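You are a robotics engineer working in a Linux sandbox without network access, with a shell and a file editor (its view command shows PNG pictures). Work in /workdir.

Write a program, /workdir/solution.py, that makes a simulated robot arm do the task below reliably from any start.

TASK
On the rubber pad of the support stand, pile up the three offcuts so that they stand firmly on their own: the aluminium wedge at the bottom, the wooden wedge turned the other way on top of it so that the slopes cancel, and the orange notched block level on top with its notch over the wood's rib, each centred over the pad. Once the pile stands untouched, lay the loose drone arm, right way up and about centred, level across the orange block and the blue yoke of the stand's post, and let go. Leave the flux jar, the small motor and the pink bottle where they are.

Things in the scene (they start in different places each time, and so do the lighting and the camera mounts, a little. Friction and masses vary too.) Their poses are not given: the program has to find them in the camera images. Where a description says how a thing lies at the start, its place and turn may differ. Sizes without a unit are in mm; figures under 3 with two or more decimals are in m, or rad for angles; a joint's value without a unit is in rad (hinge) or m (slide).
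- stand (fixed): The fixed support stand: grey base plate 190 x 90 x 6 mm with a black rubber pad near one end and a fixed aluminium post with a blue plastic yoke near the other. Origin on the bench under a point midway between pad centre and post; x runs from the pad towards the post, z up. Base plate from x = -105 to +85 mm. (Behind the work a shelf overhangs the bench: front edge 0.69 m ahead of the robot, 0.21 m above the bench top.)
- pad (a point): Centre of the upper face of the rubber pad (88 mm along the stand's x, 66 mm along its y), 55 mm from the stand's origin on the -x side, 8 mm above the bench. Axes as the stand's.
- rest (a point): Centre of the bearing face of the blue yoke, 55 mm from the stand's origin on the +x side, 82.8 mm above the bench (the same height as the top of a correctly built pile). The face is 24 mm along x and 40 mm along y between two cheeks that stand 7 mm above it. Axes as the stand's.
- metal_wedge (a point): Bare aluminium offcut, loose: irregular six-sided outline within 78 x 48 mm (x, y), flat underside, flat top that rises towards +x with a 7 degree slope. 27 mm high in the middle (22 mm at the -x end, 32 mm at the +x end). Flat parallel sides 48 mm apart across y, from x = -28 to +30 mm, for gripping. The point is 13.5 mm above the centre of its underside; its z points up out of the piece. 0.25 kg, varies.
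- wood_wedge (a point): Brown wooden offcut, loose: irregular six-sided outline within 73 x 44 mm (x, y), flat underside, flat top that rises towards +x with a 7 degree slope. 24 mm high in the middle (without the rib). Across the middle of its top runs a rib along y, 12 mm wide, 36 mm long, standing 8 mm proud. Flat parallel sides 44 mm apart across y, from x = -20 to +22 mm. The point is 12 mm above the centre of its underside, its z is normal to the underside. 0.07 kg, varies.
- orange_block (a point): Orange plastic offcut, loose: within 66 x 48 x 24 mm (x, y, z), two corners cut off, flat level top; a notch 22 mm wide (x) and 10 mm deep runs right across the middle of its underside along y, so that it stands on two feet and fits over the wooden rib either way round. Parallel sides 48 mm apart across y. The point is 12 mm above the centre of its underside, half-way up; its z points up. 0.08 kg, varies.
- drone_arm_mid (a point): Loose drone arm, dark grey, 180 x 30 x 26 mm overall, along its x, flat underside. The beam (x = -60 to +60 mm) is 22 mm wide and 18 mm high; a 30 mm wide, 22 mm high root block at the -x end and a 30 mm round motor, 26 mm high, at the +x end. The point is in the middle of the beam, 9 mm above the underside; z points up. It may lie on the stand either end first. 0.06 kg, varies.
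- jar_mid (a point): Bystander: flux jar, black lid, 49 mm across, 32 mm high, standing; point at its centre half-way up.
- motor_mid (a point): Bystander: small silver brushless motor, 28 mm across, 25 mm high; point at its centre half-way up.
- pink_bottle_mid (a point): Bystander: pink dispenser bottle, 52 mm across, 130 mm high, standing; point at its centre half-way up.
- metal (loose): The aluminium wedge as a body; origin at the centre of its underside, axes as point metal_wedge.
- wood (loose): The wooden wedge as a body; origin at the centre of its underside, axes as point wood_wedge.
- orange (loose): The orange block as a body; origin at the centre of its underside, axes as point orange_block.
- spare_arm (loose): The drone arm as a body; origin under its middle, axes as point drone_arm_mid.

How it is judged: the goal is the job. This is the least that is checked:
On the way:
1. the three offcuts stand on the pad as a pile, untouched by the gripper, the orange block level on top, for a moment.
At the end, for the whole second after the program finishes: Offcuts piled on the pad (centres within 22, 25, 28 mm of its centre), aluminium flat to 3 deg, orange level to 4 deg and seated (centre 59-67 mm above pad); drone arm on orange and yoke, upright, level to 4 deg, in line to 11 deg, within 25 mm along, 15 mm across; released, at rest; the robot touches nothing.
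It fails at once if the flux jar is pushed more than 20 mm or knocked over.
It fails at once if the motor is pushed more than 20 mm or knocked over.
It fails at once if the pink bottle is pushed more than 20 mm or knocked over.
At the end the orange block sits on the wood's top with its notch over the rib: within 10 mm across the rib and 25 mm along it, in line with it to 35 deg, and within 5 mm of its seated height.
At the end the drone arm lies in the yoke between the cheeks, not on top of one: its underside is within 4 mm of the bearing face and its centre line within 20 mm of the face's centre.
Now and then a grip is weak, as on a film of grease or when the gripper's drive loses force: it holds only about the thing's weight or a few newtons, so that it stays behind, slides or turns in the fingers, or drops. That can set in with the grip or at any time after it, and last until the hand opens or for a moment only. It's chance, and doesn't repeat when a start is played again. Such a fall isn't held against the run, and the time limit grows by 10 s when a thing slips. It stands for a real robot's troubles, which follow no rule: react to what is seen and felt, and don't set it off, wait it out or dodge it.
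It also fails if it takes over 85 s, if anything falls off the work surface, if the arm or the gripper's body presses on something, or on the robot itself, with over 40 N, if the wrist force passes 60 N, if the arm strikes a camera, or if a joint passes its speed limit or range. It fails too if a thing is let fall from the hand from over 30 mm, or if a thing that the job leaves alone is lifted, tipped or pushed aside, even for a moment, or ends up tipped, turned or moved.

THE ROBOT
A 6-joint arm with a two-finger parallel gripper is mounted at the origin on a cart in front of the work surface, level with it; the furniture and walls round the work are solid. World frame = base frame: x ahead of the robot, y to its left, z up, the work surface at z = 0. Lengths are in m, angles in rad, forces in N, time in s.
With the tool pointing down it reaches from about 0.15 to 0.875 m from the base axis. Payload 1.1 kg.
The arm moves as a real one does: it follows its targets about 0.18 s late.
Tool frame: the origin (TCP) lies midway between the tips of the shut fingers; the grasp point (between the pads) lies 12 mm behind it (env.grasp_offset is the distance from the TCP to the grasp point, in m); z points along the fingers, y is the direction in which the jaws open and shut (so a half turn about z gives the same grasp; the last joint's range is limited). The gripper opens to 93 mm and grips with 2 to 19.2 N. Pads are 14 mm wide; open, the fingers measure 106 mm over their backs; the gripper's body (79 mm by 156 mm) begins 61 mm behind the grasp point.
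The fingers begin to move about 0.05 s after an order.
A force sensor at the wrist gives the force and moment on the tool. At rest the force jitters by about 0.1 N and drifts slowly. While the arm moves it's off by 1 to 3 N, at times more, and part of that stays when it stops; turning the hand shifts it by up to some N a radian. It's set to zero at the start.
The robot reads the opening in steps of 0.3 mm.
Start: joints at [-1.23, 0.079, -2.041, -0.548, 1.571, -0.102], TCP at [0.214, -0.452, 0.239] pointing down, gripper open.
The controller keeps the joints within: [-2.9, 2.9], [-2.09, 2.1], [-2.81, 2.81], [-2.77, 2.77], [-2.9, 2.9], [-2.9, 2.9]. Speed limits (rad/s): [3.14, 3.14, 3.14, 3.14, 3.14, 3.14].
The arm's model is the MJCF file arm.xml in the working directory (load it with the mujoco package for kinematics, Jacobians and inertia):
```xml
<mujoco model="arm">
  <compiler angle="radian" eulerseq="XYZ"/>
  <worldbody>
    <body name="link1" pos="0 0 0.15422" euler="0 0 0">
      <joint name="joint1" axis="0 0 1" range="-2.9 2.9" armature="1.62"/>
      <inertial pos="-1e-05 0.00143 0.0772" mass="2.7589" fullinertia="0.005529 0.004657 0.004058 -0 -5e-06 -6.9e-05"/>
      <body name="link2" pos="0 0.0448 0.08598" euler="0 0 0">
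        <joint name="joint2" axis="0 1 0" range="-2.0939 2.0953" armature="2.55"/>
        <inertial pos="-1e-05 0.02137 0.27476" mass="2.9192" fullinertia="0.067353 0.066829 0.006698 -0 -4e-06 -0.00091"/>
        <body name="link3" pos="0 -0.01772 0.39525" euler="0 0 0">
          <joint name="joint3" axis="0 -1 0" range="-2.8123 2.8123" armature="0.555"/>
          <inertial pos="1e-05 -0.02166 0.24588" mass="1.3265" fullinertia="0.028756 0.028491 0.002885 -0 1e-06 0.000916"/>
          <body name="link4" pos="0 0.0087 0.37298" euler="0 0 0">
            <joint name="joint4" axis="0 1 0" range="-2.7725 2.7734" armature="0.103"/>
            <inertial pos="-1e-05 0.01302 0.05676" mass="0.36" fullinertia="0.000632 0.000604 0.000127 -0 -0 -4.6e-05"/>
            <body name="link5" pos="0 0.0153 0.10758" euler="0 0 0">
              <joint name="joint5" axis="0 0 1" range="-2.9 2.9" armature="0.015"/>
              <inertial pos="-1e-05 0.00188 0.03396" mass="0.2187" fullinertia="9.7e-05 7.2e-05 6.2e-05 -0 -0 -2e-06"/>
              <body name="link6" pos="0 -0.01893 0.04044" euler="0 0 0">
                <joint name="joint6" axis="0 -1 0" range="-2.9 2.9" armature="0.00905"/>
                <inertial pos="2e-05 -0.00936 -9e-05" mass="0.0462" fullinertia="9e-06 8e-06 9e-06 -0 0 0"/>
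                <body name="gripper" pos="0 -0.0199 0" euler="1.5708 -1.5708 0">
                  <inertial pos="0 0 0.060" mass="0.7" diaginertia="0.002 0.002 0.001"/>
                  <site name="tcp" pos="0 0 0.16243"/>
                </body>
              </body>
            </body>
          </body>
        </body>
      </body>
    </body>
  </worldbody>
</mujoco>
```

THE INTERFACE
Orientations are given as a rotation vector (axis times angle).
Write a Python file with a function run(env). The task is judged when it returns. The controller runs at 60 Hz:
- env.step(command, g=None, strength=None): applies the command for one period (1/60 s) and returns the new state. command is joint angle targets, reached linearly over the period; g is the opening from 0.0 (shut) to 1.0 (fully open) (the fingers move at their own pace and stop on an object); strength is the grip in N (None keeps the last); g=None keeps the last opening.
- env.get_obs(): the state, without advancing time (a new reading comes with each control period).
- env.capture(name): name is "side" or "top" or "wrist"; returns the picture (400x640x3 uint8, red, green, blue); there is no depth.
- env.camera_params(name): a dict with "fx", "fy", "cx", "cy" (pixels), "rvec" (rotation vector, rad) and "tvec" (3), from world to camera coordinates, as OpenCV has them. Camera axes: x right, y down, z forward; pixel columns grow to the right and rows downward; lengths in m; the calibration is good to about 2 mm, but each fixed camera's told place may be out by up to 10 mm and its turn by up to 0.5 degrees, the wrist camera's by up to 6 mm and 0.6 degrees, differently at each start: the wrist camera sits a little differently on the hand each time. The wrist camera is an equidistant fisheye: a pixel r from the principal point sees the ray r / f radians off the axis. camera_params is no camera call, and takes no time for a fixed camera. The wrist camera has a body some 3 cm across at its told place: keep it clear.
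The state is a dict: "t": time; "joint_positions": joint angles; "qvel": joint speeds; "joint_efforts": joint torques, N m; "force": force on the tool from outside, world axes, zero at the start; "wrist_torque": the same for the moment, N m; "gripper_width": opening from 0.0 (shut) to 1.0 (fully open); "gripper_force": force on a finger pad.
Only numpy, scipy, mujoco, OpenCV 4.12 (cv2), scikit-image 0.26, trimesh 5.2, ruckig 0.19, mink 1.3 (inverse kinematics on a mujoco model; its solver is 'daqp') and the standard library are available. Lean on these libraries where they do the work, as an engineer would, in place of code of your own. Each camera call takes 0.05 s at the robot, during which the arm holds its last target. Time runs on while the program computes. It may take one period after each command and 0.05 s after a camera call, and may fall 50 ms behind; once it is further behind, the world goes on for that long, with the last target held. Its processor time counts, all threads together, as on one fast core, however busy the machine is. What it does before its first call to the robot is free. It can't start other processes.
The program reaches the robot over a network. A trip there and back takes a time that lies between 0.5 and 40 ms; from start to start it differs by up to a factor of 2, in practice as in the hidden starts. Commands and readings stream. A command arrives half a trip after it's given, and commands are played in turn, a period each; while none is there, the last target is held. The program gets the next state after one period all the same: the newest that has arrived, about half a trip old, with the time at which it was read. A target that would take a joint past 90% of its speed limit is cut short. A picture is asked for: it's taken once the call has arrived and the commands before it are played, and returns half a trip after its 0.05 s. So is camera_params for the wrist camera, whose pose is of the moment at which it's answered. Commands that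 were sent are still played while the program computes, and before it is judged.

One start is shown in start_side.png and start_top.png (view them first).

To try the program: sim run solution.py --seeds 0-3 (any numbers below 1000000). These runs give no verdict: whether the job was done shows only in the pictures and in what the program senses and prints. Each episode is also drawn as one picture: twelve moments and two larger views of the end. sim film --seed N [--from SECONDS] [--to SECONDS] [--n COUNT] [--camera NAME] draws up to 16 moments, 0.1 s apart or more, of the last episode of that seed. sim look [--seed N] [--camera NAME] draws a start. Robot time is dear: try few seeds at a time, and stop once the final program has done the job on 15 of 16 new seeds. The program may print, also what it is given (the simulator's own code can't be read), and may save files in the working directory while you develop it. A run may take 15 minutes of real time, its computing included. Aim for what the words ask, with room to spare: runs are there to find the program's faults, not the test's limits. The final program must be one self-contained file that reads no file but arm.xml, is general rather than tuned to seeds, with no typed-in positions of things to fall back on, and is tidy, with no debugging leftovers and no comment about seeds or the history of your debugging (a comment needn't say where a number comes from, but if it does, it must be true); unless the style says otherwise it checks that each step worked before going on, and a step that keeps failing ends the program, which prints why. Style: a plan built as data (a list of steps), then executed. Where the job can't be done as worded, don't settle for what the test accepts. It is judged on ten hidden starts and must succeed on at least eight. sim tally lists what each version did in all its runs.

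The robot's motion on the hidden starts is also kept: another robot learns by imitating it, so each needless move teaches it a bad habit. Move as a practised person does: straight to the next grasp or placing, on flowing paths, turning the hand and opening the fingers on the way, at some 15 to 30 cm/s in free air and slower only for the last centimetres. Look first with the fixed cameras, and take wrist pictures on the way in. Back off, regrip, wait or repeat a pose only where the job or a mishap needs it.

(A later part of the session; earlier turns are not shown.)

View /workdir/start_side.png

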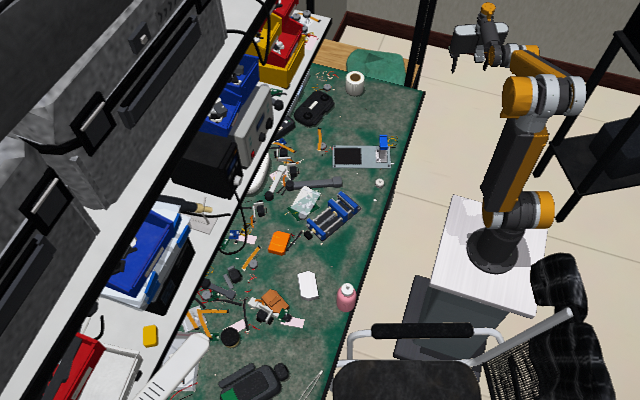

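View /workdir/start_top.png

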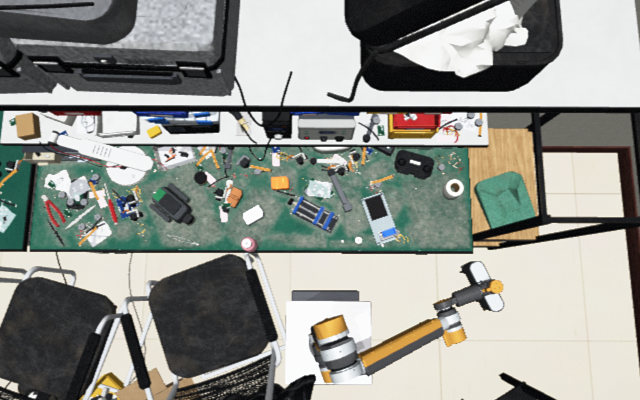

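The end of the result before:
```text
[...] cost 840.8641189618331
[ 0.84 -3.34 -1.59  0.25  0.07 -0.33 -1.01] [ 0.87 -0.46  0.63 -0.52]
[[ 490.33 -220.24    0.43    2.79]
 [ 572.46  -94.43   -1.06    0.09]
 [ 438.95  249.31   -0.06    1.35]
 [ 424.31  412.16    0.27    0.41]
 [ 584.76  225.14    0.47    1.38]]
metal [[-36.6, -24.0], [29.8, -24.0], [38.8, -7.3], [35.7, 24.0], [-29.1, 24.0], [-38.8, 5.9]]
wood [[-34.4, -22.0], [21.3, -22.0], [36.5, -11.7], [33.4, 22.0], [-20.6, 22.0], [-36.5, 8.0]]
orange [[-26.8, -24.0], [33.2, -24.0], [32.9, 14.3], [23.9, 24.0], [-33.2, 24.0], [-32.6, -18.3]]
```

```bash
cd /workdir; cat > dev/a2.py <<'E'
import sys;sys.argv=['',1,1,1]
src=open('dev/calib.py').read();exec(src[:src.index('def match')])
x[:7]=[0.84,-3.34,-1.59,0.25,0.07,-0.33,-1];cam.focal*=1.0063;cam.centre+=[.87,-.46]
M=M0@pose(x[:3]*MM,np.radians(x[3:6]))
def plane(im,T,f,a,b):
    A,B=np.meshgrid(a,b);u=cam.project(apply(inverse(T),np.stack(f(A,B),-1)*MM)).astype('f4');o=cv2.remap(im,u,None,cv2.INTER_CUBIC)
    o=(255*(o/255.)**.6).astype('u1');st=10 if abs(a[1]-a[0])<.2 else 20
    for k,v in enumerate(a):
        if abs(v-round(v/st)*st)<1e-6:o[::4,k]=(255,0,0);cv2.putText(o,str(int(round(v))),(k,12),0,.4,(255,255,0))
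    for k,v in enumerate(b):
        if abs(v-round(v/st)*st)<1e-6:o[k,::4]=(255,0,0);cv2.putText(o,str(int(round(v))),(0,k),0,.4,(255,255,0))
    return o
r=lambda a,s:a+np.arange(480)*s
im=pics[0]['im']
row=[plane(im,M,lambda a,b:(a*0+7,a,b),r(30,.125),r(10,-.125)),plane(im,M,lambda a,b:(a*0+7,-a,b),r(30,.125),r(10,-.125)),plane(im,M,lambda a,b:(a,a*0+46.5,b),r(-30,.125),r(10,-.125)),plane(pics[33]['im'],M,lambda a,b:(a*0+5,a,b),r(-30,.125),r(10,-.125))]
S=pose([.4903,-.2202,0],2.79*Z)
row2=[plane(pics[2]['im'],inverse(S)@camT(pics[2],x),lambda a,b:(a,b,a*0+82.8),r(0,.25),r(60,-.25)),plane(pics[4]['im'],inverse(S)@camT(pics[4],x),lambda a,b:(a,b,a*0+89.8),r(0,.25),r(60,-.25)),
plane(pics[2]['im'],inverse(S)@camT(pics[2],x),lambda a,b:(a*0+43,a,b),r(-60,.25),r(120,-.25)),
plane(pics[1]['im'],pose([.373,-.078,0],.77*Z).__class__(0) if 0 else inverse(pose([.378,-.078,0],.7*Z))@camT(pics[1],x),lambda a,b:(a,a*0,b),r(-100,.4),r(160,-.4))]
z=lambda i,x,y,w:cv2.resize(pics[i]['im'][y:y+w,x:x+w],(480,480),interpolation=cv2.INTER_CUBIC)
cv2.imwrite('pics/o.png',np.vstack([np.hstack(row),np.hstack(row2),np.hstack([pics[i]['im'] for i in (4,8,12)])])[...,::-1])
E
python dev/a2.py
```

View /workdir/pics/o.png

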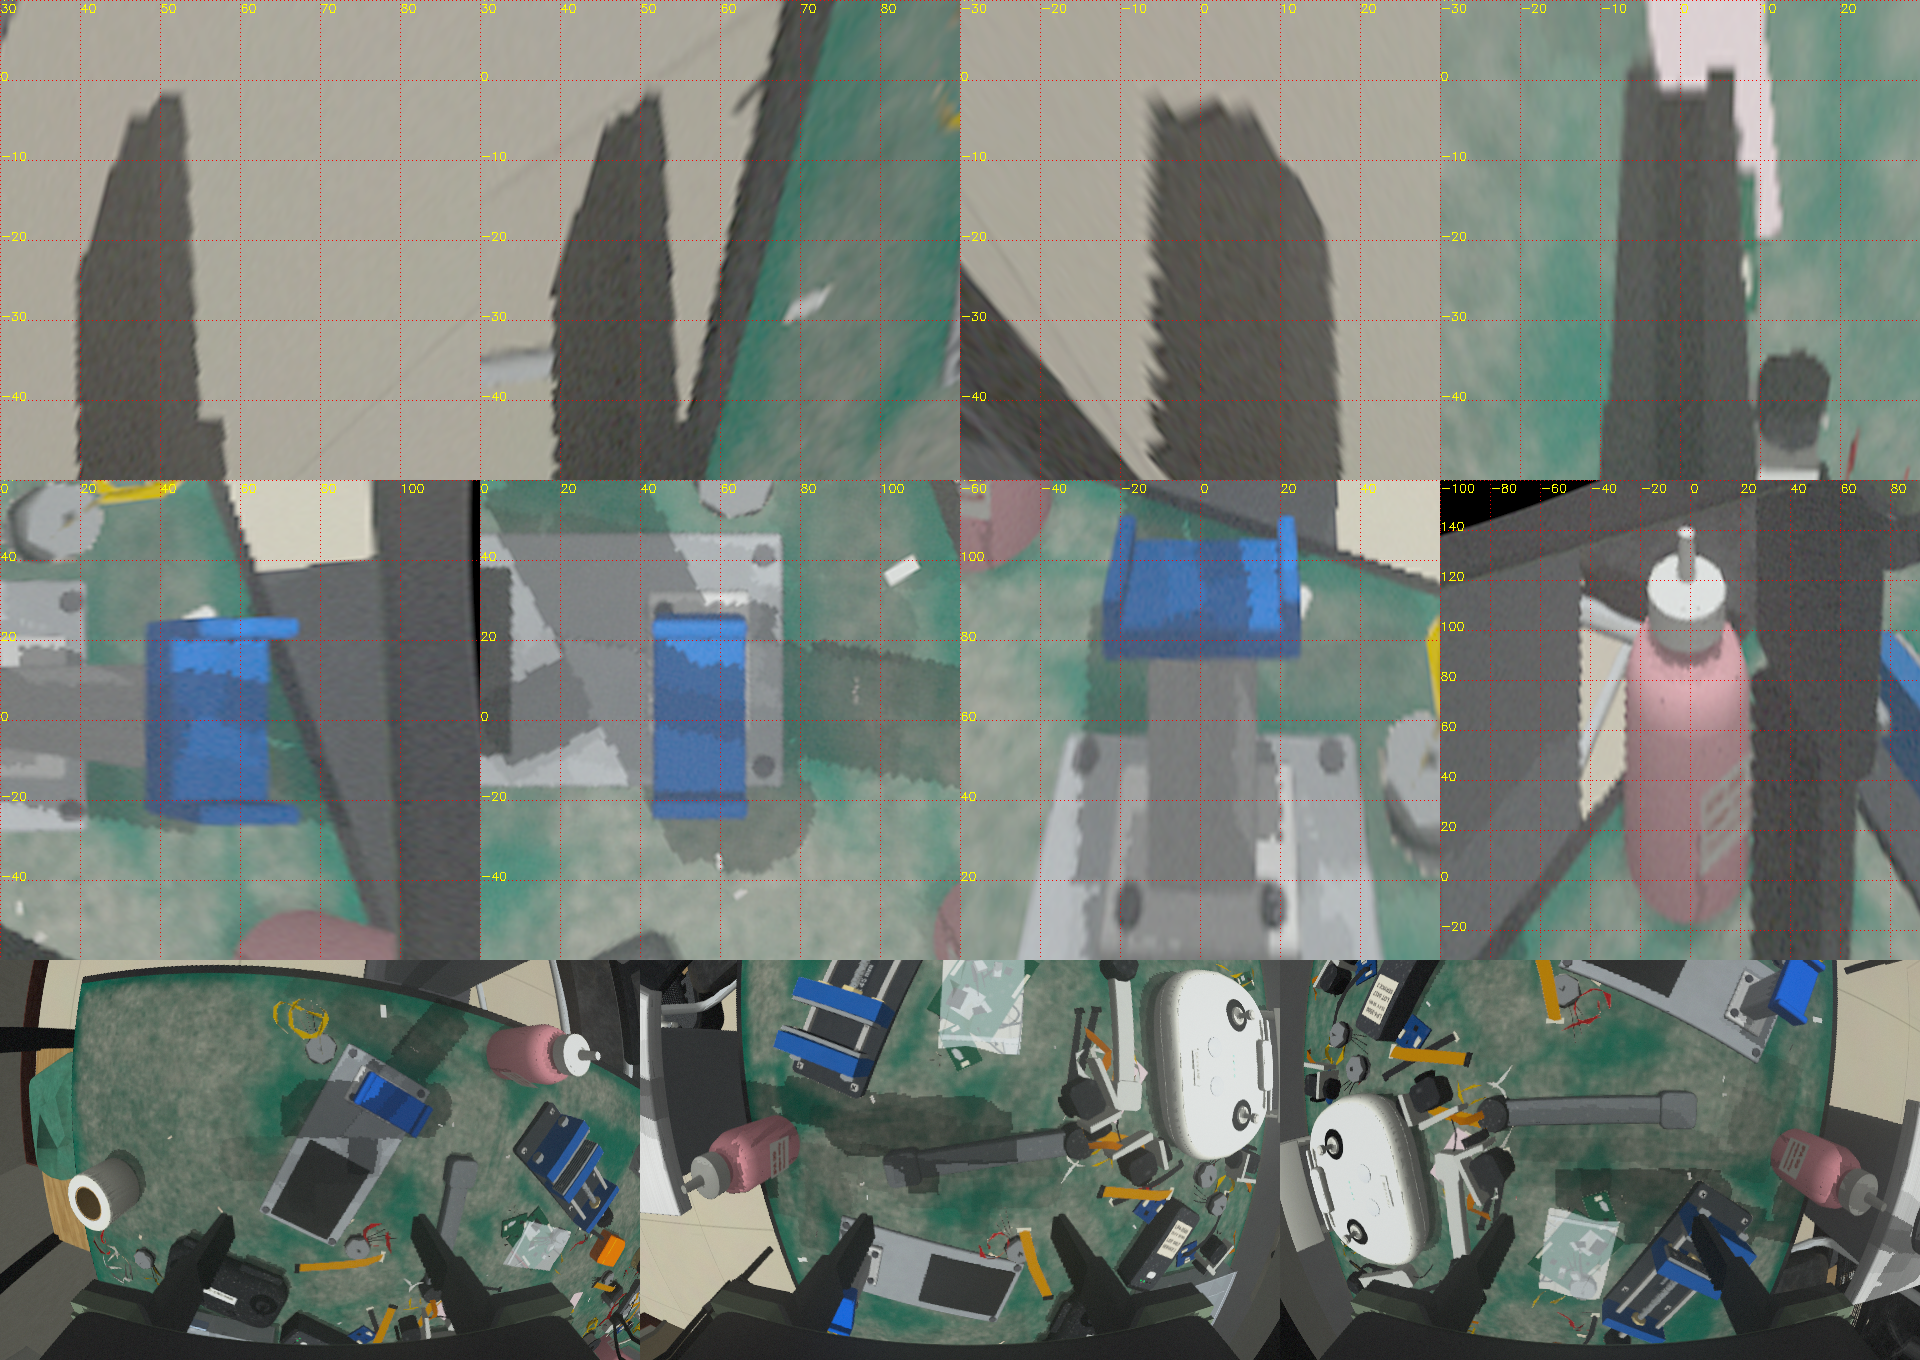

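```bash
cd /workdir; cat > dev/p0_head.py <<'E'
"""Pile three offcuts on the stand's pad, then lay the drone arm across pile and yoke.

The fixed cameras give a rough place for everything. Wrist pictures taken on the
move refine it: model outlines are fitted to colour edges in a Kalman filter that
also calibrates the camera's mount. PLAN, at the end, lists the steps.
"""
from collections import deque
from typing import Callable, NamedTuple

import cv2
import mujoco
import numpy as np
from scipy.interpolate import CubicHermiteSpline
from scipy.ndimage import gaussian_filter1d, maximum_filter1d
from scipy.spatial.transform import Rotation

cv2.setNumThreads(1)


class Mishap(Exception):
    """A step did not work; the message says why."""


E
cat > dev/p2_shapes.py <<'E'

WEDGE = np.radians(7)
SLOPE = np.tan(WEDGE)
METAL = [(-36.5, -24), (30, -24), (39, -7), (36, 24), (-29, 24), (-39, 6)]
WOOD = [(-34.5, -22), (21.5, -22), (36.5, -12), (33.5, 22), (-20.5, 22), (-36.5, 8)]
BLOCK = [(-27, -24), (33, -24), (33, 14), (24, 24), (-33, 24), (-33, -18)]
PLATE, PAD, YOKE = box(-105, 85, -45, 45), box(-99, -11, -33, 33), box(43, 67, -25, 25)
SHAPES = {
    "stand": [Prism(PLATE, 0, 6, NOT_GREEN, spacing=6), Prism(PAD, 6, 8, DARK, spacing=5),
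              Prism(YOKE, 75, 82.8, BLUE, spacing=4), Prism(box(43, 67, -14, 14), 6, 75),
              Prism(box(43, 67, 20, 25), 82.8, 89.8, BLUE), Prism(box(43, 67, -25, -20), 82.8, 89.8, BLUE)],
    "metal": [Prism(METAL, 0, 27, NOT_GREEN, SLOPE, 2.5)],
    "wood": [Prism(WOOD, 0, 24, BROWN, SLOPE, 2.5), Prism(box(-6, 6, -18, 18), 22, 32, BROWN, SLOPE)],
    "orange": [Prism(BLOCK, 0, 24, ORANGE, spacing=2.5)],
    "drone arm": [Prism(box(-62, 62, -10.7, 10.7), 0.5, 17.5, NOT_GREEN, spacing=4),
                  Prism(box(-89.7, -60, -14.7, 14.7), 0.5, 21.5, NOT_GREEN),
                  Prism(disc(75, 15.3), 0.5, 25.5, NOT_GREEN)],
}
WIDTHS = {"metal": 0.048, "wood": 0.044, "orange": 0.048, "drone arm": 0.022}
PAD_CENTRE = np.array([-0.055, 0, 0.008])
REST_HEIGHT = 0.0828
BOTTLE_RADIUS, BOTTLE_HEIGHT = 0.026, 0.130
SHELF_FRONT, SHELF_HEIGHT = 0.69, 0.21
FULL_OPENING = 0.093

# The open fingers as the wrist camera sees them, drawn in the tool's (y, z) at x = 7 mm.
FINGER = [(39.3, -41), (54.6, -41), (52.5, -1.6), (50, -1.6), (45.8, -5), (39.7, -24)]
FINGER_PLANE = pose(rotvec=unit(X + Y + Z) * 2 * np.pi / 3)
OPEN_FINGERS = [Prism([(side * y, z) for y, z in FINGER[::side]], 6.99, 7, DARK, spacing=1.2) for side in (1, -1)]
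# What the hand hides from the wrist camera, in the tool frame.
JAW = Prism(box(-10, 10, -7, 7), -75, 2)
PALM = Prism(box(-50, 19, -90, 90), -90, -52)


# ----------------------------------------------------------- fixed cameras

def ramp(value, zero, one):
    return np.clip((value - zero) / (one - zero), 0, 1)


def colour_classes(rgb):
    """How much each pixel looks like each material, from 0 to 1."""
    r, g, b = cv2.split(rgb.astype(np.float32) + 10)
    light = (r + g + b) / 3
    red, blue = np.log(r / g), np.log(b / g)
    grey = ramp(0.35 * red + 0.65 * blue, -0.06, -0.01) * ramp(np.maximum(abs(red), blue), 0.25, 0.15)
    return {
        "orange": ramp(r - b, 120, 200) * ramp(red, 0.05, 0.15),
        "wood": ramp(red, 0.15, 0.3) * ramp(blue, -0.15, -0.35),
        "white": ramp(light, 160, 215) * ramp(abs(red), 0.09, 0.04),
        "slate": grey * ramp(light, 45, 75) * ramp(light, 180, 150),
        "plate": ramp(blue, -0.09, -0.03) * ramp(red, -0.3, -0.18) * ramp(light, 95, 125),
        "black": ramp(light, 100, 75) * ramp(red, -0.3, -0.15),
        "blue": ramp(blue, 0.25, 0.5),
        "pink": ramp(red, 0.12, 0.28) * ramp(blue, -0.08, 0.02),
    }


def stamps(outline, cell, count, rim):
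    """Matched filters for an outline at `count` turns: mean inside less `rim` times mean around."""
    corners = np.array(outline) * MM / cell
    half = int(np.linalg.norm(corners, axis=1).max()) + 5
    out = []
    for yaw in np.arange(count) * 2 * np.pi / count:
        turned = corners @ rot(yaw * Z)[:2, :2].T + half
        inside = np.zeros((2 * half + 1,) * 2, np.uint8)
        cv2.fillConvexPoly(inside, np.int32(turned[:, ::-1] * 16), 1, shift=4)
        around = cv2.dilate(inside, cv2.getStructuringElement(cv2.MORPH_ELLIPSE, (7, 7))) - inside
        out.append(np.float32(inside / inside.sum() - rim * around / around.sum()))
    return out


class Overview:
    """Both fixed pictures, laid flat on the bench and registered to each other."""
    CELL = 0.004
    GRID = np.stack(np.meshgrid(np.arange(0.29, 0.75, CELL), np.arange(-0.52, 0.60, CELL), 0, indexing="ij"), -1)[:, :, 0]
    # Per thing: the share of a full turn to try, and its (colour, height, filters) patches.
    LOOKS = {
        "stand": (1, [("black", 0.016, stamps(PAD, CELL, 60, 1)), ("blue", 0.075, stamps(YOKE, CELL, 60, 0.5)),
                      ("plate", 0.016, stamps(box(-8, 40, -43, 43), CELL, 60, 0))]),
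        "orange": (0.5, [("orange", 0.016, stamps(BLOCK, CELL, 36, 0.6))]),
        "wood": (0.5, [("wood", 0.016, stamps(WOOD, CELL, 36, 0.6))]),
        "metal": (0.5, [("white", 0.016, stamps(METAL, CELL, 36, 0.6))]),
        "drone arm": (0.5, [("slate", 0.016, stamps(box(-85, 85, -9, 9), CELL, 72, 0.8))]),
        "bottle": (1, [("pink", 0.075, stamps(disc(0, 26), CELL, 1, 0.3))]),
    }

    def __init__(self, env):
        self.shots = [(env.capture(name), Camera(env.camera_params(name))) for name in ("top", "side")]
        flat = [self.flatten(shot, 0.005 * Z).mean(2, dtype=np.float32) for shot in self.shots]
        window = cv2.createHanningWindow(flat[0].shape[::-1], cv2.CV_32F)
        (dy, dx), _ = cv2.phaseCorrelate(*flat, window)
        half = np.clip(np.array([dx, dy, 0]) * self.CELL / 2, -0.025, 0.025)
        self.maps = {z: [colour_classes(self.flatten(shot, z * Z + side * half))
                         for shot, side in zip(self.shots, (-1, 1))] for z in (0.016, 0.075)}
        self.free = np.ones(self.GRID.shape[:2], np.float32)

    def flatten(self, shot, shift):
        image, camera = shot
        pixels = camera.project(apply(inverse(camera.pose), self.GRID + shift))
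        return cv2.remap(image, np.float32(pixels), None, cv2.INTER_LINEAR)

    def rule_out(self, place, radius=0.042):
        self.free[np.linalg.norm((self.GRID - place)[..., :2], axis=2) < radius] = 0

    def find(self, name):
        """The likeliest pose of a thing; its place is then ruled out for the others."""
        share, patches = self.LOOKS[name]
        count = len(patches[0][2])
        maps = [self.free * sum(view[colour] for view in self.maps[z]) / 2 for colour, z, _ in patches]
        scores = np.array([sum(cv2.filter2D(m, -1, patch[2][k], borderType=cv2.BORDER_CONSTANT)
                               for m, patch in zip(maps, patches)) for k in range(int(count * share))])
        k, i, j = np.unravel_index(scores.argmax(), scores.shape)
        self.score = scores[k, i, j] / len(patches)  #DBG
        self.scores = scores / len(patches)  #DBG
        if scores[k, i, j] < 0.12 * len(patches):
            raise Mishap(f"the fixed cameras do not show the {name}")
        self.rule_out(self.GRID[i, j])
        return pose(self.GRID[i, j], Z * 2 * np.pi * k / count)

E
cat > dev/t_det.py <<'E'
import pickle,time,sys
for f in('p0_head','p1_geom','p2_shapes'):exec(open(f'dev/{f}.py').read())
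sys.path.insert(0,'dev');from ortho import ortho
class Env:
    def __init__(s,d):s.d=d
    def capture(s,n):return s.d[n][0]
    def camera_params(s,n):return s.d[n][1]
ims=[]
for s in range(24):
    d=pickle.load(open(f'data/start_{s}.pkl','rb'));t=time.process_time();o=Overview(Env(d));im=ortho(*d['top'],res=.0016,x0=.32,y1=.53);line=''
    for n in o.LOOKS:
        T=o.find(n);sc=o.scores.max(0);sc[np.linalg.norm(o.GRID-T[:3,3],axis=2)<.07]=0
        line+=' %s %.3f %.2f/%.2f'%(n[:3],T[0,3],o.score,sc.max())
        for p in SHAPES.get(n,[Prism(disc(0,26),0,1)]):
            c=apply(T,p.corners[:len(p.corners)//2]);cv2.polylines(im,[np.int32(np.c_[.53-c[:,1],.75-c[:,0]]/.0016)],True,(255,0,0))
    print(s,line,'%.2f'%(time.process_time()-t));ims.append(im)
cv2.imwrite('pics/o.png',np.vstack([np.hstack(ims[i:i+3]) for i in range(0,24,3)])[...,::-1])
E
python dev/t_det.py
```

View /workdir/pics/o.png

```text
0  sta 0.478 0.59/0.39 ora 0.462 0.51/0.08 woo 0.414 0.79/0.21 met 0.594 0.83/0.69 dro 0.502 0.39/0.36 bot 0.350 0.38/0.12 0.74
1  sta 0.514 0.83/0.33 ora 0.630 0.73/0.14 woo 0.498 0.86/0.25 met 0.498 0.86/0.69 dro 0.494 0.72/0.40 bot 0.350 0.45/0.07 0.72
2  sta 0.458 0.60/0.40 ora 0.474 0.63/0.12 woo 0.410 0.82/0.23 met 0.626 0.86/0.78 dro 0.446 0.46/0.30 bot 0.510 0.39/0.07 0.73
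3  sta 0.518 0.72/0.40 ora 0.414 0.51/0.09 woo 0.502 0.72/0.22 met 0.566 0.85/0.64 dro 0.598 0.43/0.34 bot 0.362 0.43/0.13 0.75
4  sta 0.454 0.64/0.38 ora 0.634 0.57/0.06 woo 0.470 0.73/0.22 met 0.538 0.87/0.63 dro 0.426 0.60/0.33 bot 0.382 0.39/0.08 0.73
5  sta 0.470 0.73/0.38 ora 0.386 0.61/0.19 woo 0.474 0.88/0.23 met 0.514 0.87/0.66 dro 0.582 0.71/0.43 bot 0.586 0.45/0.05 0.74
6  sta 0.498 0.73/0.39 ora 0.438 0.48/0.07 woo 0.550 0.52/0.23 met 0.518 0.87/0.64 dro 0.582 0.66/0.42 bot 0.606 0.41/0.06 0.77
7  sta 0.498 0.81/0.40 ora 0.518 0.59/0.12 woo 0.430 0.86/0.25 met 0.498 0.88/0.76 dro 0.446 0.75/0.42 bot 0.354 0.43/0.05 0.74
8  sta 0.454 0.78/0.39 ora 0.442 0.52/0.17 woo 0.398 0.85/0.22 met 0.558 0.86/0.65 dro 0.566 0.64/0.37 bot 0.346 0.38/0.11 0.73
9  sta 0.442 0.66/0.38 ora 0.470 0.45/0.09 woo 0.594 0.78/0.23 met 0.506 0.83/0.75 dro 0.502 0.37/0.36 bot 0.570 0.39/0.06 0.79
10  sta 0.442 0.67/0.40 ora 0.418 0.54/0.07 woo 0.442 0.84/0.22 met 0.558 0.86/0.68 dro 0.586 0.53/0.37 bot 0.358 0.49/0.02 0.84
11  sta 0.494 0.67/0.45 ora 0.642 0.66/0.07 woo 0.438 0.75/0.22 met 0.550 0.81/0.68 dro 0.550 0.50/0.32 bot 0.370 0.49/0.05 0.84
12  sta 0.510 0.61/0.38 ora 0.598 0.55/0.12 woo 0.562 0.59/0.22 met 0.494 0.83/0.71 dro 0.554 0.50/0.34 bot 0.402 0.50/0.04 0.84
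13  sta 0.450 0.68/0.39 ora 0.518 0.59/0.11 woo 0.626 0.74/0.20 met 0.478 0.87/0.70 dro 0.502 0.51/0.36 bot 0.582 0.38/0.06 0.72
14  sta 0.550 0.67/0.38 ora 0.394 0.67/0.10 woo 0.474 0.85/0.26 met 0.614 0.87/0.65 dro 0.542 0.62/0.37 bot 0.378 0.51/0.05 0.73
15  sta 0.482 0.62/0.37 ora 0.394 0.40/0.07 woo 0.470 0.79/0.23 met 0.550 0.78/0.63 dro 0.478 0.74/0.40 bot 0.374 0.49/0.04 0.72
16  sta 0.494 0.76/0.39 ora 0.590 0.63/0.10 woo 0.426 0.81/0.23 met 0.442 0.84/0.63 dro 0.570 0.66/0.37 bot 0.370 0.50/0.05 0.71
17  sta 0.486 0.74/0.40 ora 0.598 0.58/0.10 woo 0.482 0.78/0.22 met 0.470 0.81/0.64 dro 0.578 0.51/0.32 bot 0.374 0.49/0.04 0.71
18  sta 0.506 0.62/0.41 ora 0.506 0.57/0.10 woo 0.470 0.76/0.24 met 0.458 0.77/0.67 dro 0.570 0.44/0.31 bot 0.350 0.40/0.11 0.81
19  sta 0.490 0.66/0.41 ora 0.590 0.61/0.08 woo 0.474 0.73/0.22 met 0.434 0.85/0.65 dro 0.546 0.55/0.34 bot 0.386 0.41/0.11 0.82
20  sta 0.442 0.77/0.38 ora 0.398 0.69/0.10 woo 0.542 0.77/0.23 met 0.486 0.85/0.70 dro 0.558 0.60/0.38 bot 0.362 0.52/0.06 0.83
21  sta 0.446 0.56/0.37 ora 0.390 0.55/0.13 woo 0.614 0.71/0.21 met 0.538 0.73/0.67 dro 0.498 0.38/0.36 bot 0.630 0.42/0.11 0.83
22  sta 0.498 0.71/0.39 ora 0.414 0.39/0.06 woo 0.470 0.84/0.22 met 0.582 0.85/0.63 dro 0.534 0.55/0.34 bot 0.582 0.41/0.05 0.82
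23  sta 0.462 0.59/0.39 ora 0.482 0.66/0.10 woo 0.382 0.74/0.27 met 0.570 0.72/0.55 dro 0.542 0.40/0.30 bot 0.638 0.44/0.13 0.81
```

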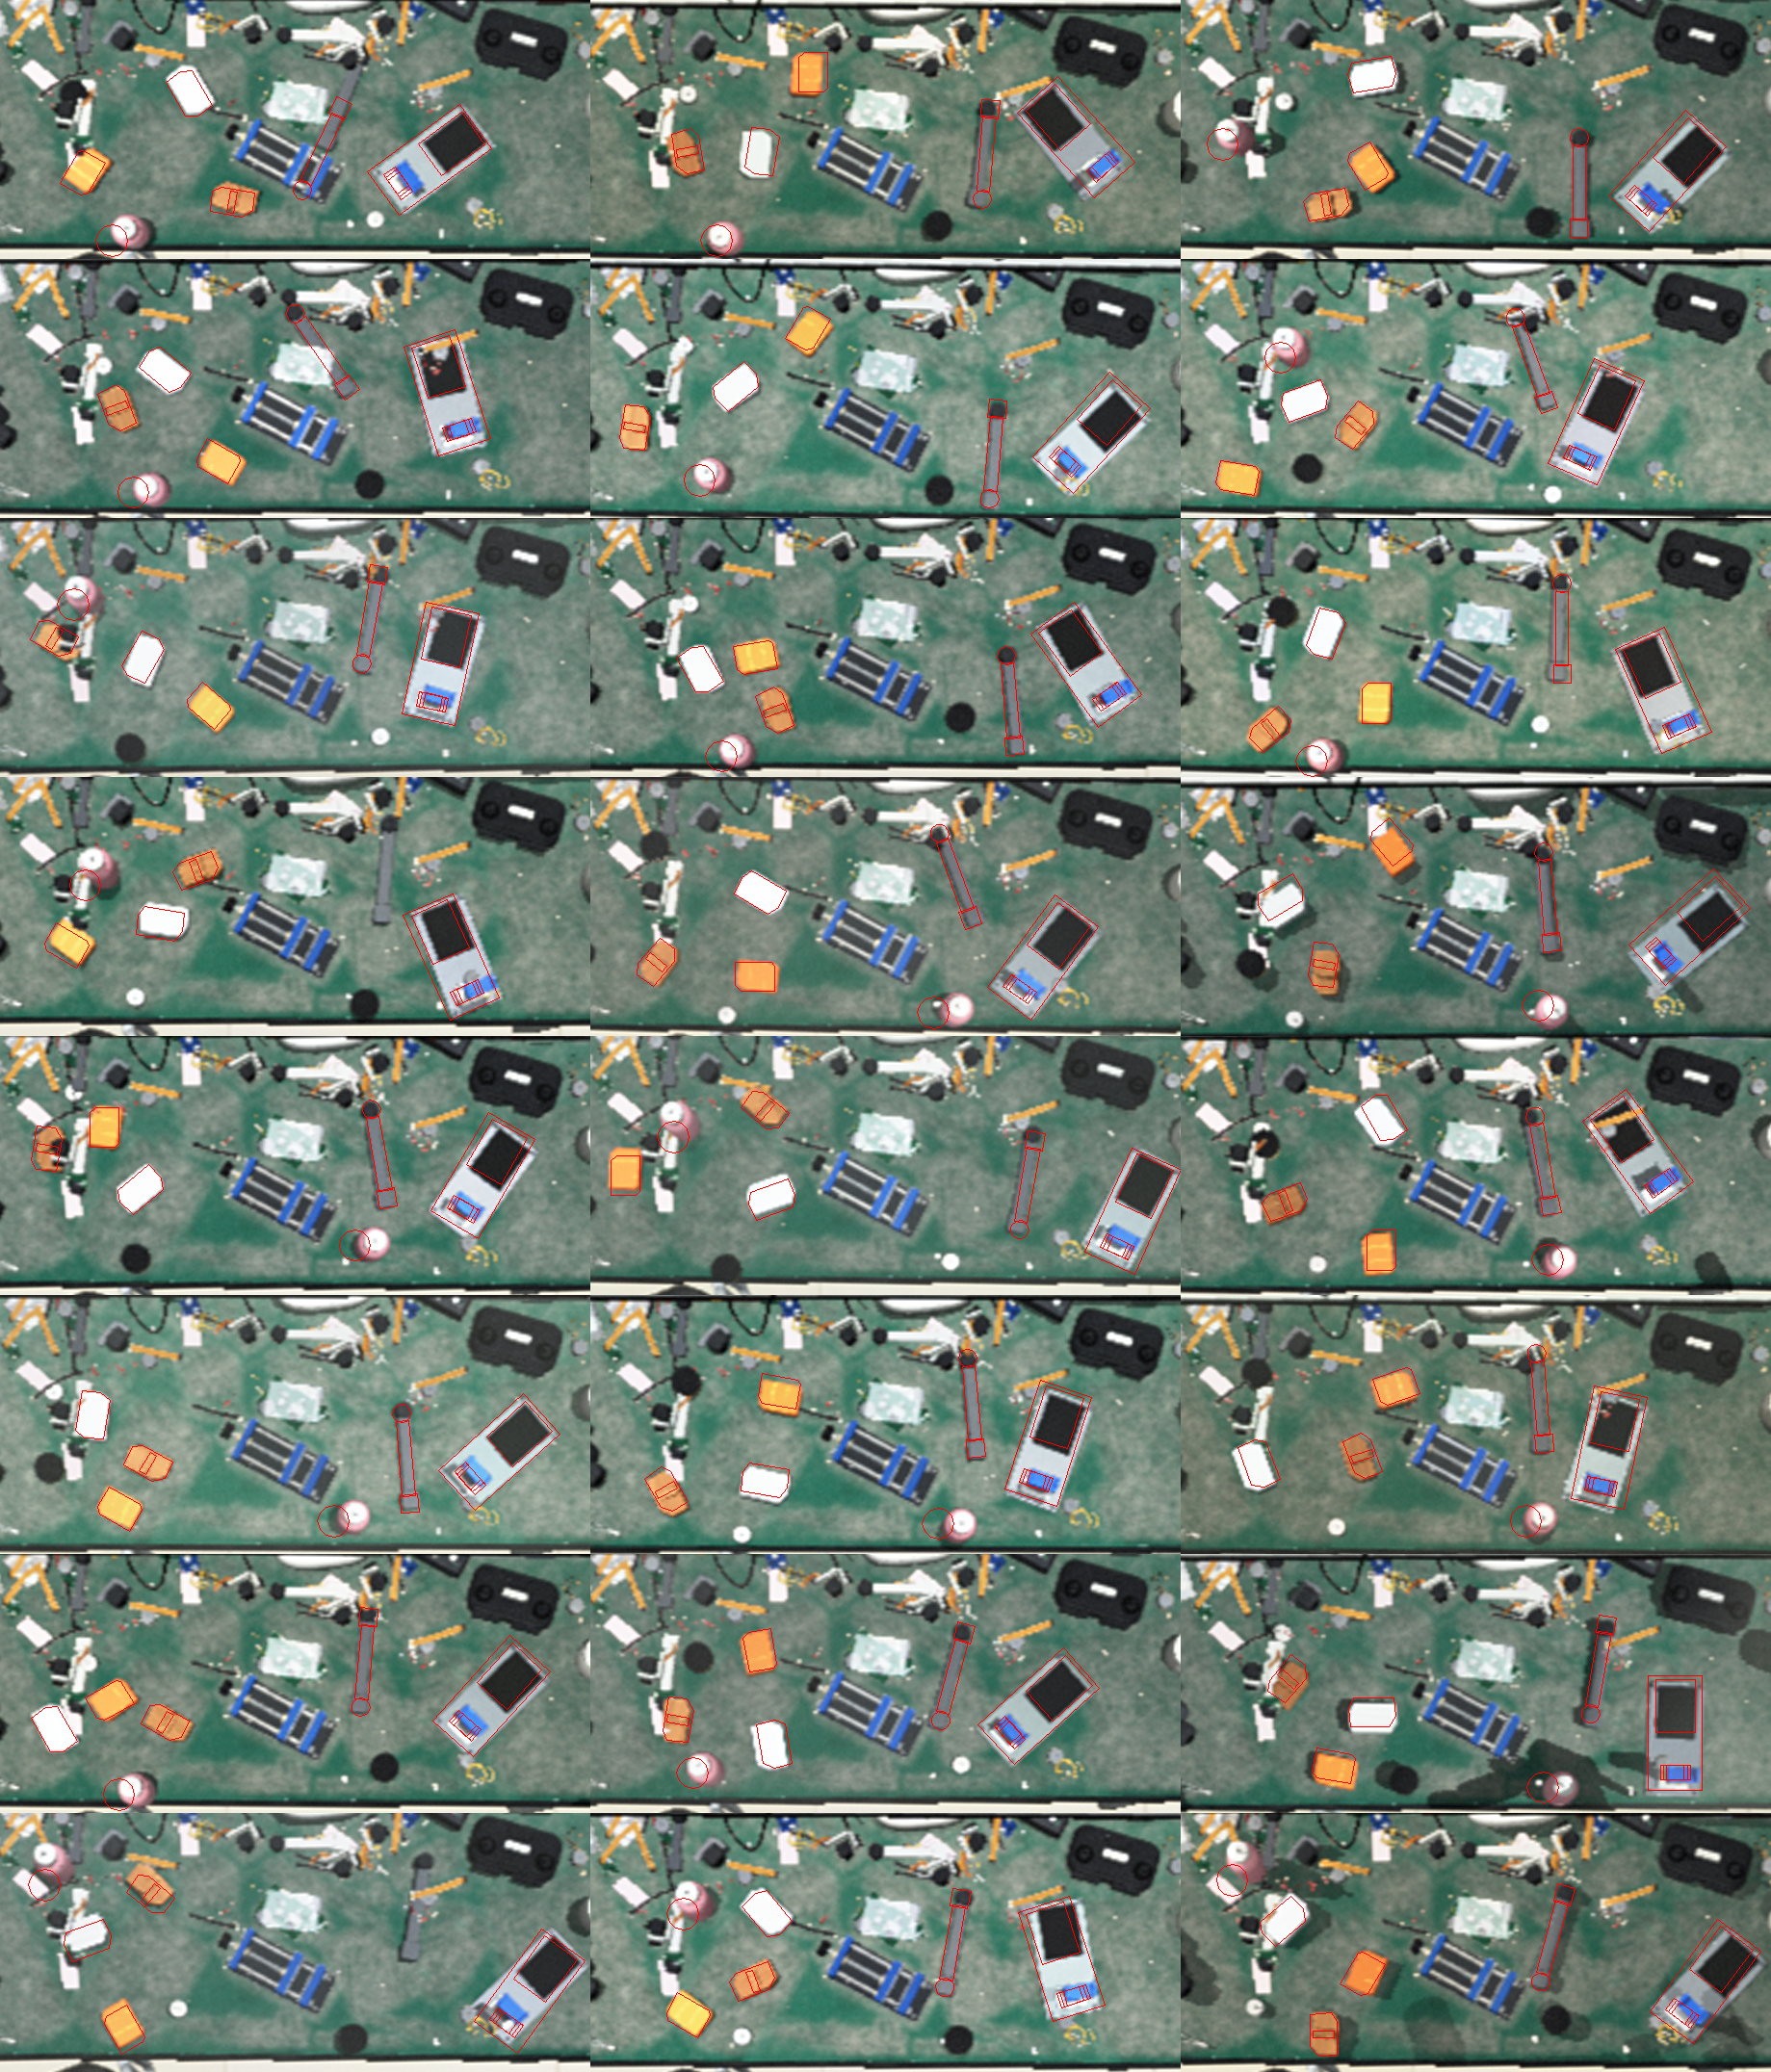

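```bash
cd /workdir; cat > dev/a3.py <<'E'
src=open('dev/t_det.py').read();exec(src[:src.index('ims=[]')])
np.set_printoptions(precision=2,suppress=True,linewidth=200)
rows=[]
for s in range(24):
    d=pickle.load(open(f'data/start_{s}.pkl','rb'));o=Overview(Env(d));Ts={n:o.find(n) for n in o.LOOKS};row=[]
    for sh in o.shots:
        f=np.log(o.flatten(sh,.016*Z).astype('f4')+10);ch=np.dstack([f[...,0]-f[...,1],f[...,2]-f[...,1],f.mean(2)])
        c=ch[15:95].reshape(-1,3);m=np.median(c,0)
        def at(p,r):return np.median(ch[np.linalg.norm((o.GRID-p)[...,:2],axis=2)<r],0)-m
        print(s,m,'met',at(Ts['metal'][:3,3],.015),'bag',at([.58,.035,0],.025),'arm',at(Ts['drone arm'][:3,3],.007),end=' || ')
        if s in(0,9,21,23,2):
            l=np.log(ortho(*d['top' if sh is o.shots[0] else 'side'],x0=.33,x1=.7).astype('f4')+10)-[m[0]+.2,0,m[1]+.12];row.append(np.clip(128+(l-l.mean(2,keepdims=True))*900,0,255).astype('u1'))
    print()
    if row:rows.append(np.hstack(row))
cv2.imwrite('pics/o.png',np.vstack(rows)[...,::-1])
E
python dev/a3.py
```

View /workdir/pics/o.png

```text
0 [-0.14 -0.09  4.82] met [0.14 0.09 0.75] bag [0.08 0.08 0.65] arm [-0.09 -0.01 -0.19] || 0 [-0.15 -0.09  4.55] met [0.15 0.1  0.92] bag [0.11 0.07 0.75] arm [0.1  0.15 0.1 ] || 
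1 [-0.12 -0.13  4.8 ] met [0.11 0.11 0.73] bag [0.09 0.1  0.67] arm [0.08 0.12 0.05] || 1 [-0.12 -0.12  4.65] met [0.1  0.1  0.82] bag [0.07 0.09 0.74] arm [ 0.1   0.16 -0.46] || 
2 [-0.13 -0.1   4.76] met [0.13 0.1  0.82] bag [0.07 0.09 0.67] arm [0.09 0.14 0.13] || 2 [-0.16 -0.09  4.63] met [0.14 0.1  0.88] bag [0.07 0.08 0.72] arm [-0.13 -0.02 -0.07] || 
3 [-0.13 -0.07  4.84] met [0.13 0.07 0.73] bag [0.07 0.07 0.64] arm [0.12 0.08 0.68] || 3 [-0.13 -0.1   4.54] met [0.12 0.11 0.84] bag [0.04 0.08 0.7 ] arm [0.14 0.08 0.88] || 
4 [-0.14 -0.09  4.94] met [0.13 0.09 0.62] bag [0.07 0.09 0.48] arm [0.09 0.13 0.07] || 4 [-0.14 -0.11  4.62] met [0.13 0.12 0.85] bag [0.09 0.11 0.64] arm [0.1  0.15 0.13] || 
5 [-0.12 -0.11  4.96] met [0.11 0.11 0.61] bag [0.05 0.12 0.5 ] arm [0.09 0.13 0.07] || 5 [-0.12 -0.12  4.76] met [0.11 0.14 0.79] bag [0.06 0.15 0.63] arm [0.12 0.16 0.15] || 
6 [-0.13 -0.07  4.92] met [0.13 0.07 0.63] bag [0.06 0.07 0.46] arm [0.07 0.12 0.07] || 6 [-0.16 -0.07  4.63] met [0.16 0.08 0.87] bag [0.11 0.09 0.64] arm [0.11 0.16 0.12] || 
7 [-0.14 -0.09  4.84] met [0.14 0.09 0.73] bag [0.08 0.09 0.59] arm [0.09 0.14 0.07] || 7 [-0.15 -0.09  4.77] met [0.14 0.1  0.79] bag [0.1  0.09 0.67] arm [0.1  0.15 0.12] || 
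8 [-0.11 -0.13  4.92] met [0.1  0.13 0.65] bag [0.02 0.15 0.52] arm [0.07 0.12 0.02] || 8 [-0.1  -0.13  4.79] met [0.09 0.15 0.76] bag [-0.02  0.16  0.53] arm [0.09 0.14 0.1 ] || 
9 [-0.14 -0.1   4.87] met [0.14 0.1  0.71] bag [0.07 0.09 0.56] arm [ 0.09  0.15 -0.71] || 9 [-0.13 -0.1   4.77] met [0.14 0.1  0.76] bag [0.13 0.1  0.7 ] arm [ 0.1   0.13 -0.58] || 
10 [-0.11 -0.09  4.85] met [0.11 0.09 0.73] bag [0.07 0.08 0.63] arm [0.07 0.12 0.03] || 10 [-0.1  -0.12  4.67] met [0.09 0.13 0.81] bag [0.09 0.08 0.69] arm [0.07 0.12 0.05] || 
11 [-0.13 -0.08  4.74] met [0.12 0.08 0.8 ] bag [0.06 0.07 0.7 ] arm [0.08 0.13 0.02] || 11 [-0.13 -0.09  4.57] met [0.11 0.09 0.86] bag [0.04 0.08 0.68] arm [0.09 0.14 0.11] || 
12 [-0.15 -0.08  4.86] met [0.15 0.08 0.71] bag [0.09 0.08 0.6 ] arm [0.09 0.13 0.08] || 12 [-0.16 -0.09  4.7 ] met [0.15 0.09 0.86] bag [0.1  0.09 0.7 ] arm [0.11 0.16 0.14] || 
13 [-0.14 -0.09  4.84] met [0.13 0.09 0.73] bag [0.07 0.08 0.63] arm [0.07 0.11 0.03] || 13 [-0.15 -0.09  4.68] met [0.14 0.09 0.89] bag [0.09 0.08 0.72] arm [0.11 0.16 0.1 ] || 
14 [-0.12 -0.09  4.81] met [0.12 0.1  0.75] bag [0.08 0.08 0.65] arm [ 0.06  0.11 -0.  ] || 14 [-0.13 -0.11  4.52] met [0.11 0.14 0.88] bag [0.08 0.09 0.74] arm [0.11 0.16 0.11] || 
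15 [-0.13 -0.09  4.99] met [0.12 0.09 0.57] bag [0.07 0.09 0.45] arm [0.07 0.12 0.08] || 15 [-0.15 -0.11  4.66] met [0.14 0.12 0.84] bag [0.11 0.11 0.62] arm [0.11 0.17 0.13] || 
16 [-0.14 -0.1   4.91] met [0.13 0.1  0.66] bag [0.06 0.09 0.51] arm [0.08 0.13 0.07] || 16 [-0.15 -0.12  4.62] met [0.15 0.12 0.85] bag [0.05 0.12 0.61] arm [0.11 0.17 0.15] || 
17 [-0.1  -0.13  4.78] met [0.09 0.12 0.78] bag [0.03 0.11 0.63] arm [0.06 0.11 0.05] || 17 [-0.1  -0.14  4.53] met [0.09 0.13 0.93] bag [0.02 0.09 0.74] arm [ 0.11  0.16 -0.23] || 
18 [-0.13 -0.1   4.83] met [0.13 0.1  0.75] bag [0.09 0.08 0.65] arm [0.09 0.13 0.08] || 18 [-0.13 -0.1   4.6 ] met [0.13 0.11 0.88] bag [0.11 0.08 0.78] arm [0.1  0.15 0.09] || 
19 [-0.13 -0.08  4.83] met [0.13 0.09 0.74] bag [0.08 0.08 0.64] arm [0.08 0.12 0.06] || 19 [-0.16 -0.1   4.47] met [0.14 0.12 1.02] bag [0.09 0.09 0.75] arm [0.11 0.16 0.14] || 
20 [-0.12 -0.09  4.79] met [0.11 0.08 0.75] bag [0.03 0.07 0.59] arm [ 0.07  0.13 -0.05] || 20 [-0.14 -0.08  4.66] met [0.13 0.08 0.84] bag [0.05 0.08 0.63] arm [0.1  0.14 0.12] || 
21 [-0.14 -0.08  4.87] met [0.14 0.08 0.67] bag [0.07 0.08 0.57] arm [ 0.07  0.11 -0.22] || 21 [-0.16 -0.1   4.76] met [0.15 0.1  0.79] bag [0.1  0.09 0.67] arm [ 0.12  0.17 -0.67] || 
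22 [-0.12 -0.09  4.94] met [0.12 0.1  0.63] bag [0.05 0.1  0.52] arm [0.08 0.13 0.08] || 22 [-0.12 -0.11  4.64] met [0.1  0.12 0.83] bag [0.06 0.12 0.61] arm [0.08 0.14 0.07] || 
23 [-0.12 -0.11  4.68] met [0.12 0.11 0.87] bag [0.06 0.08 0.71] arm [0.08 0.13 0.13] || 23 [-0.12 -0.15  4.43] met [0.13 0.14 1.05] bag [0.11 0.08 0.85] arm [ 0.09  0.13 -0.02] ||
```

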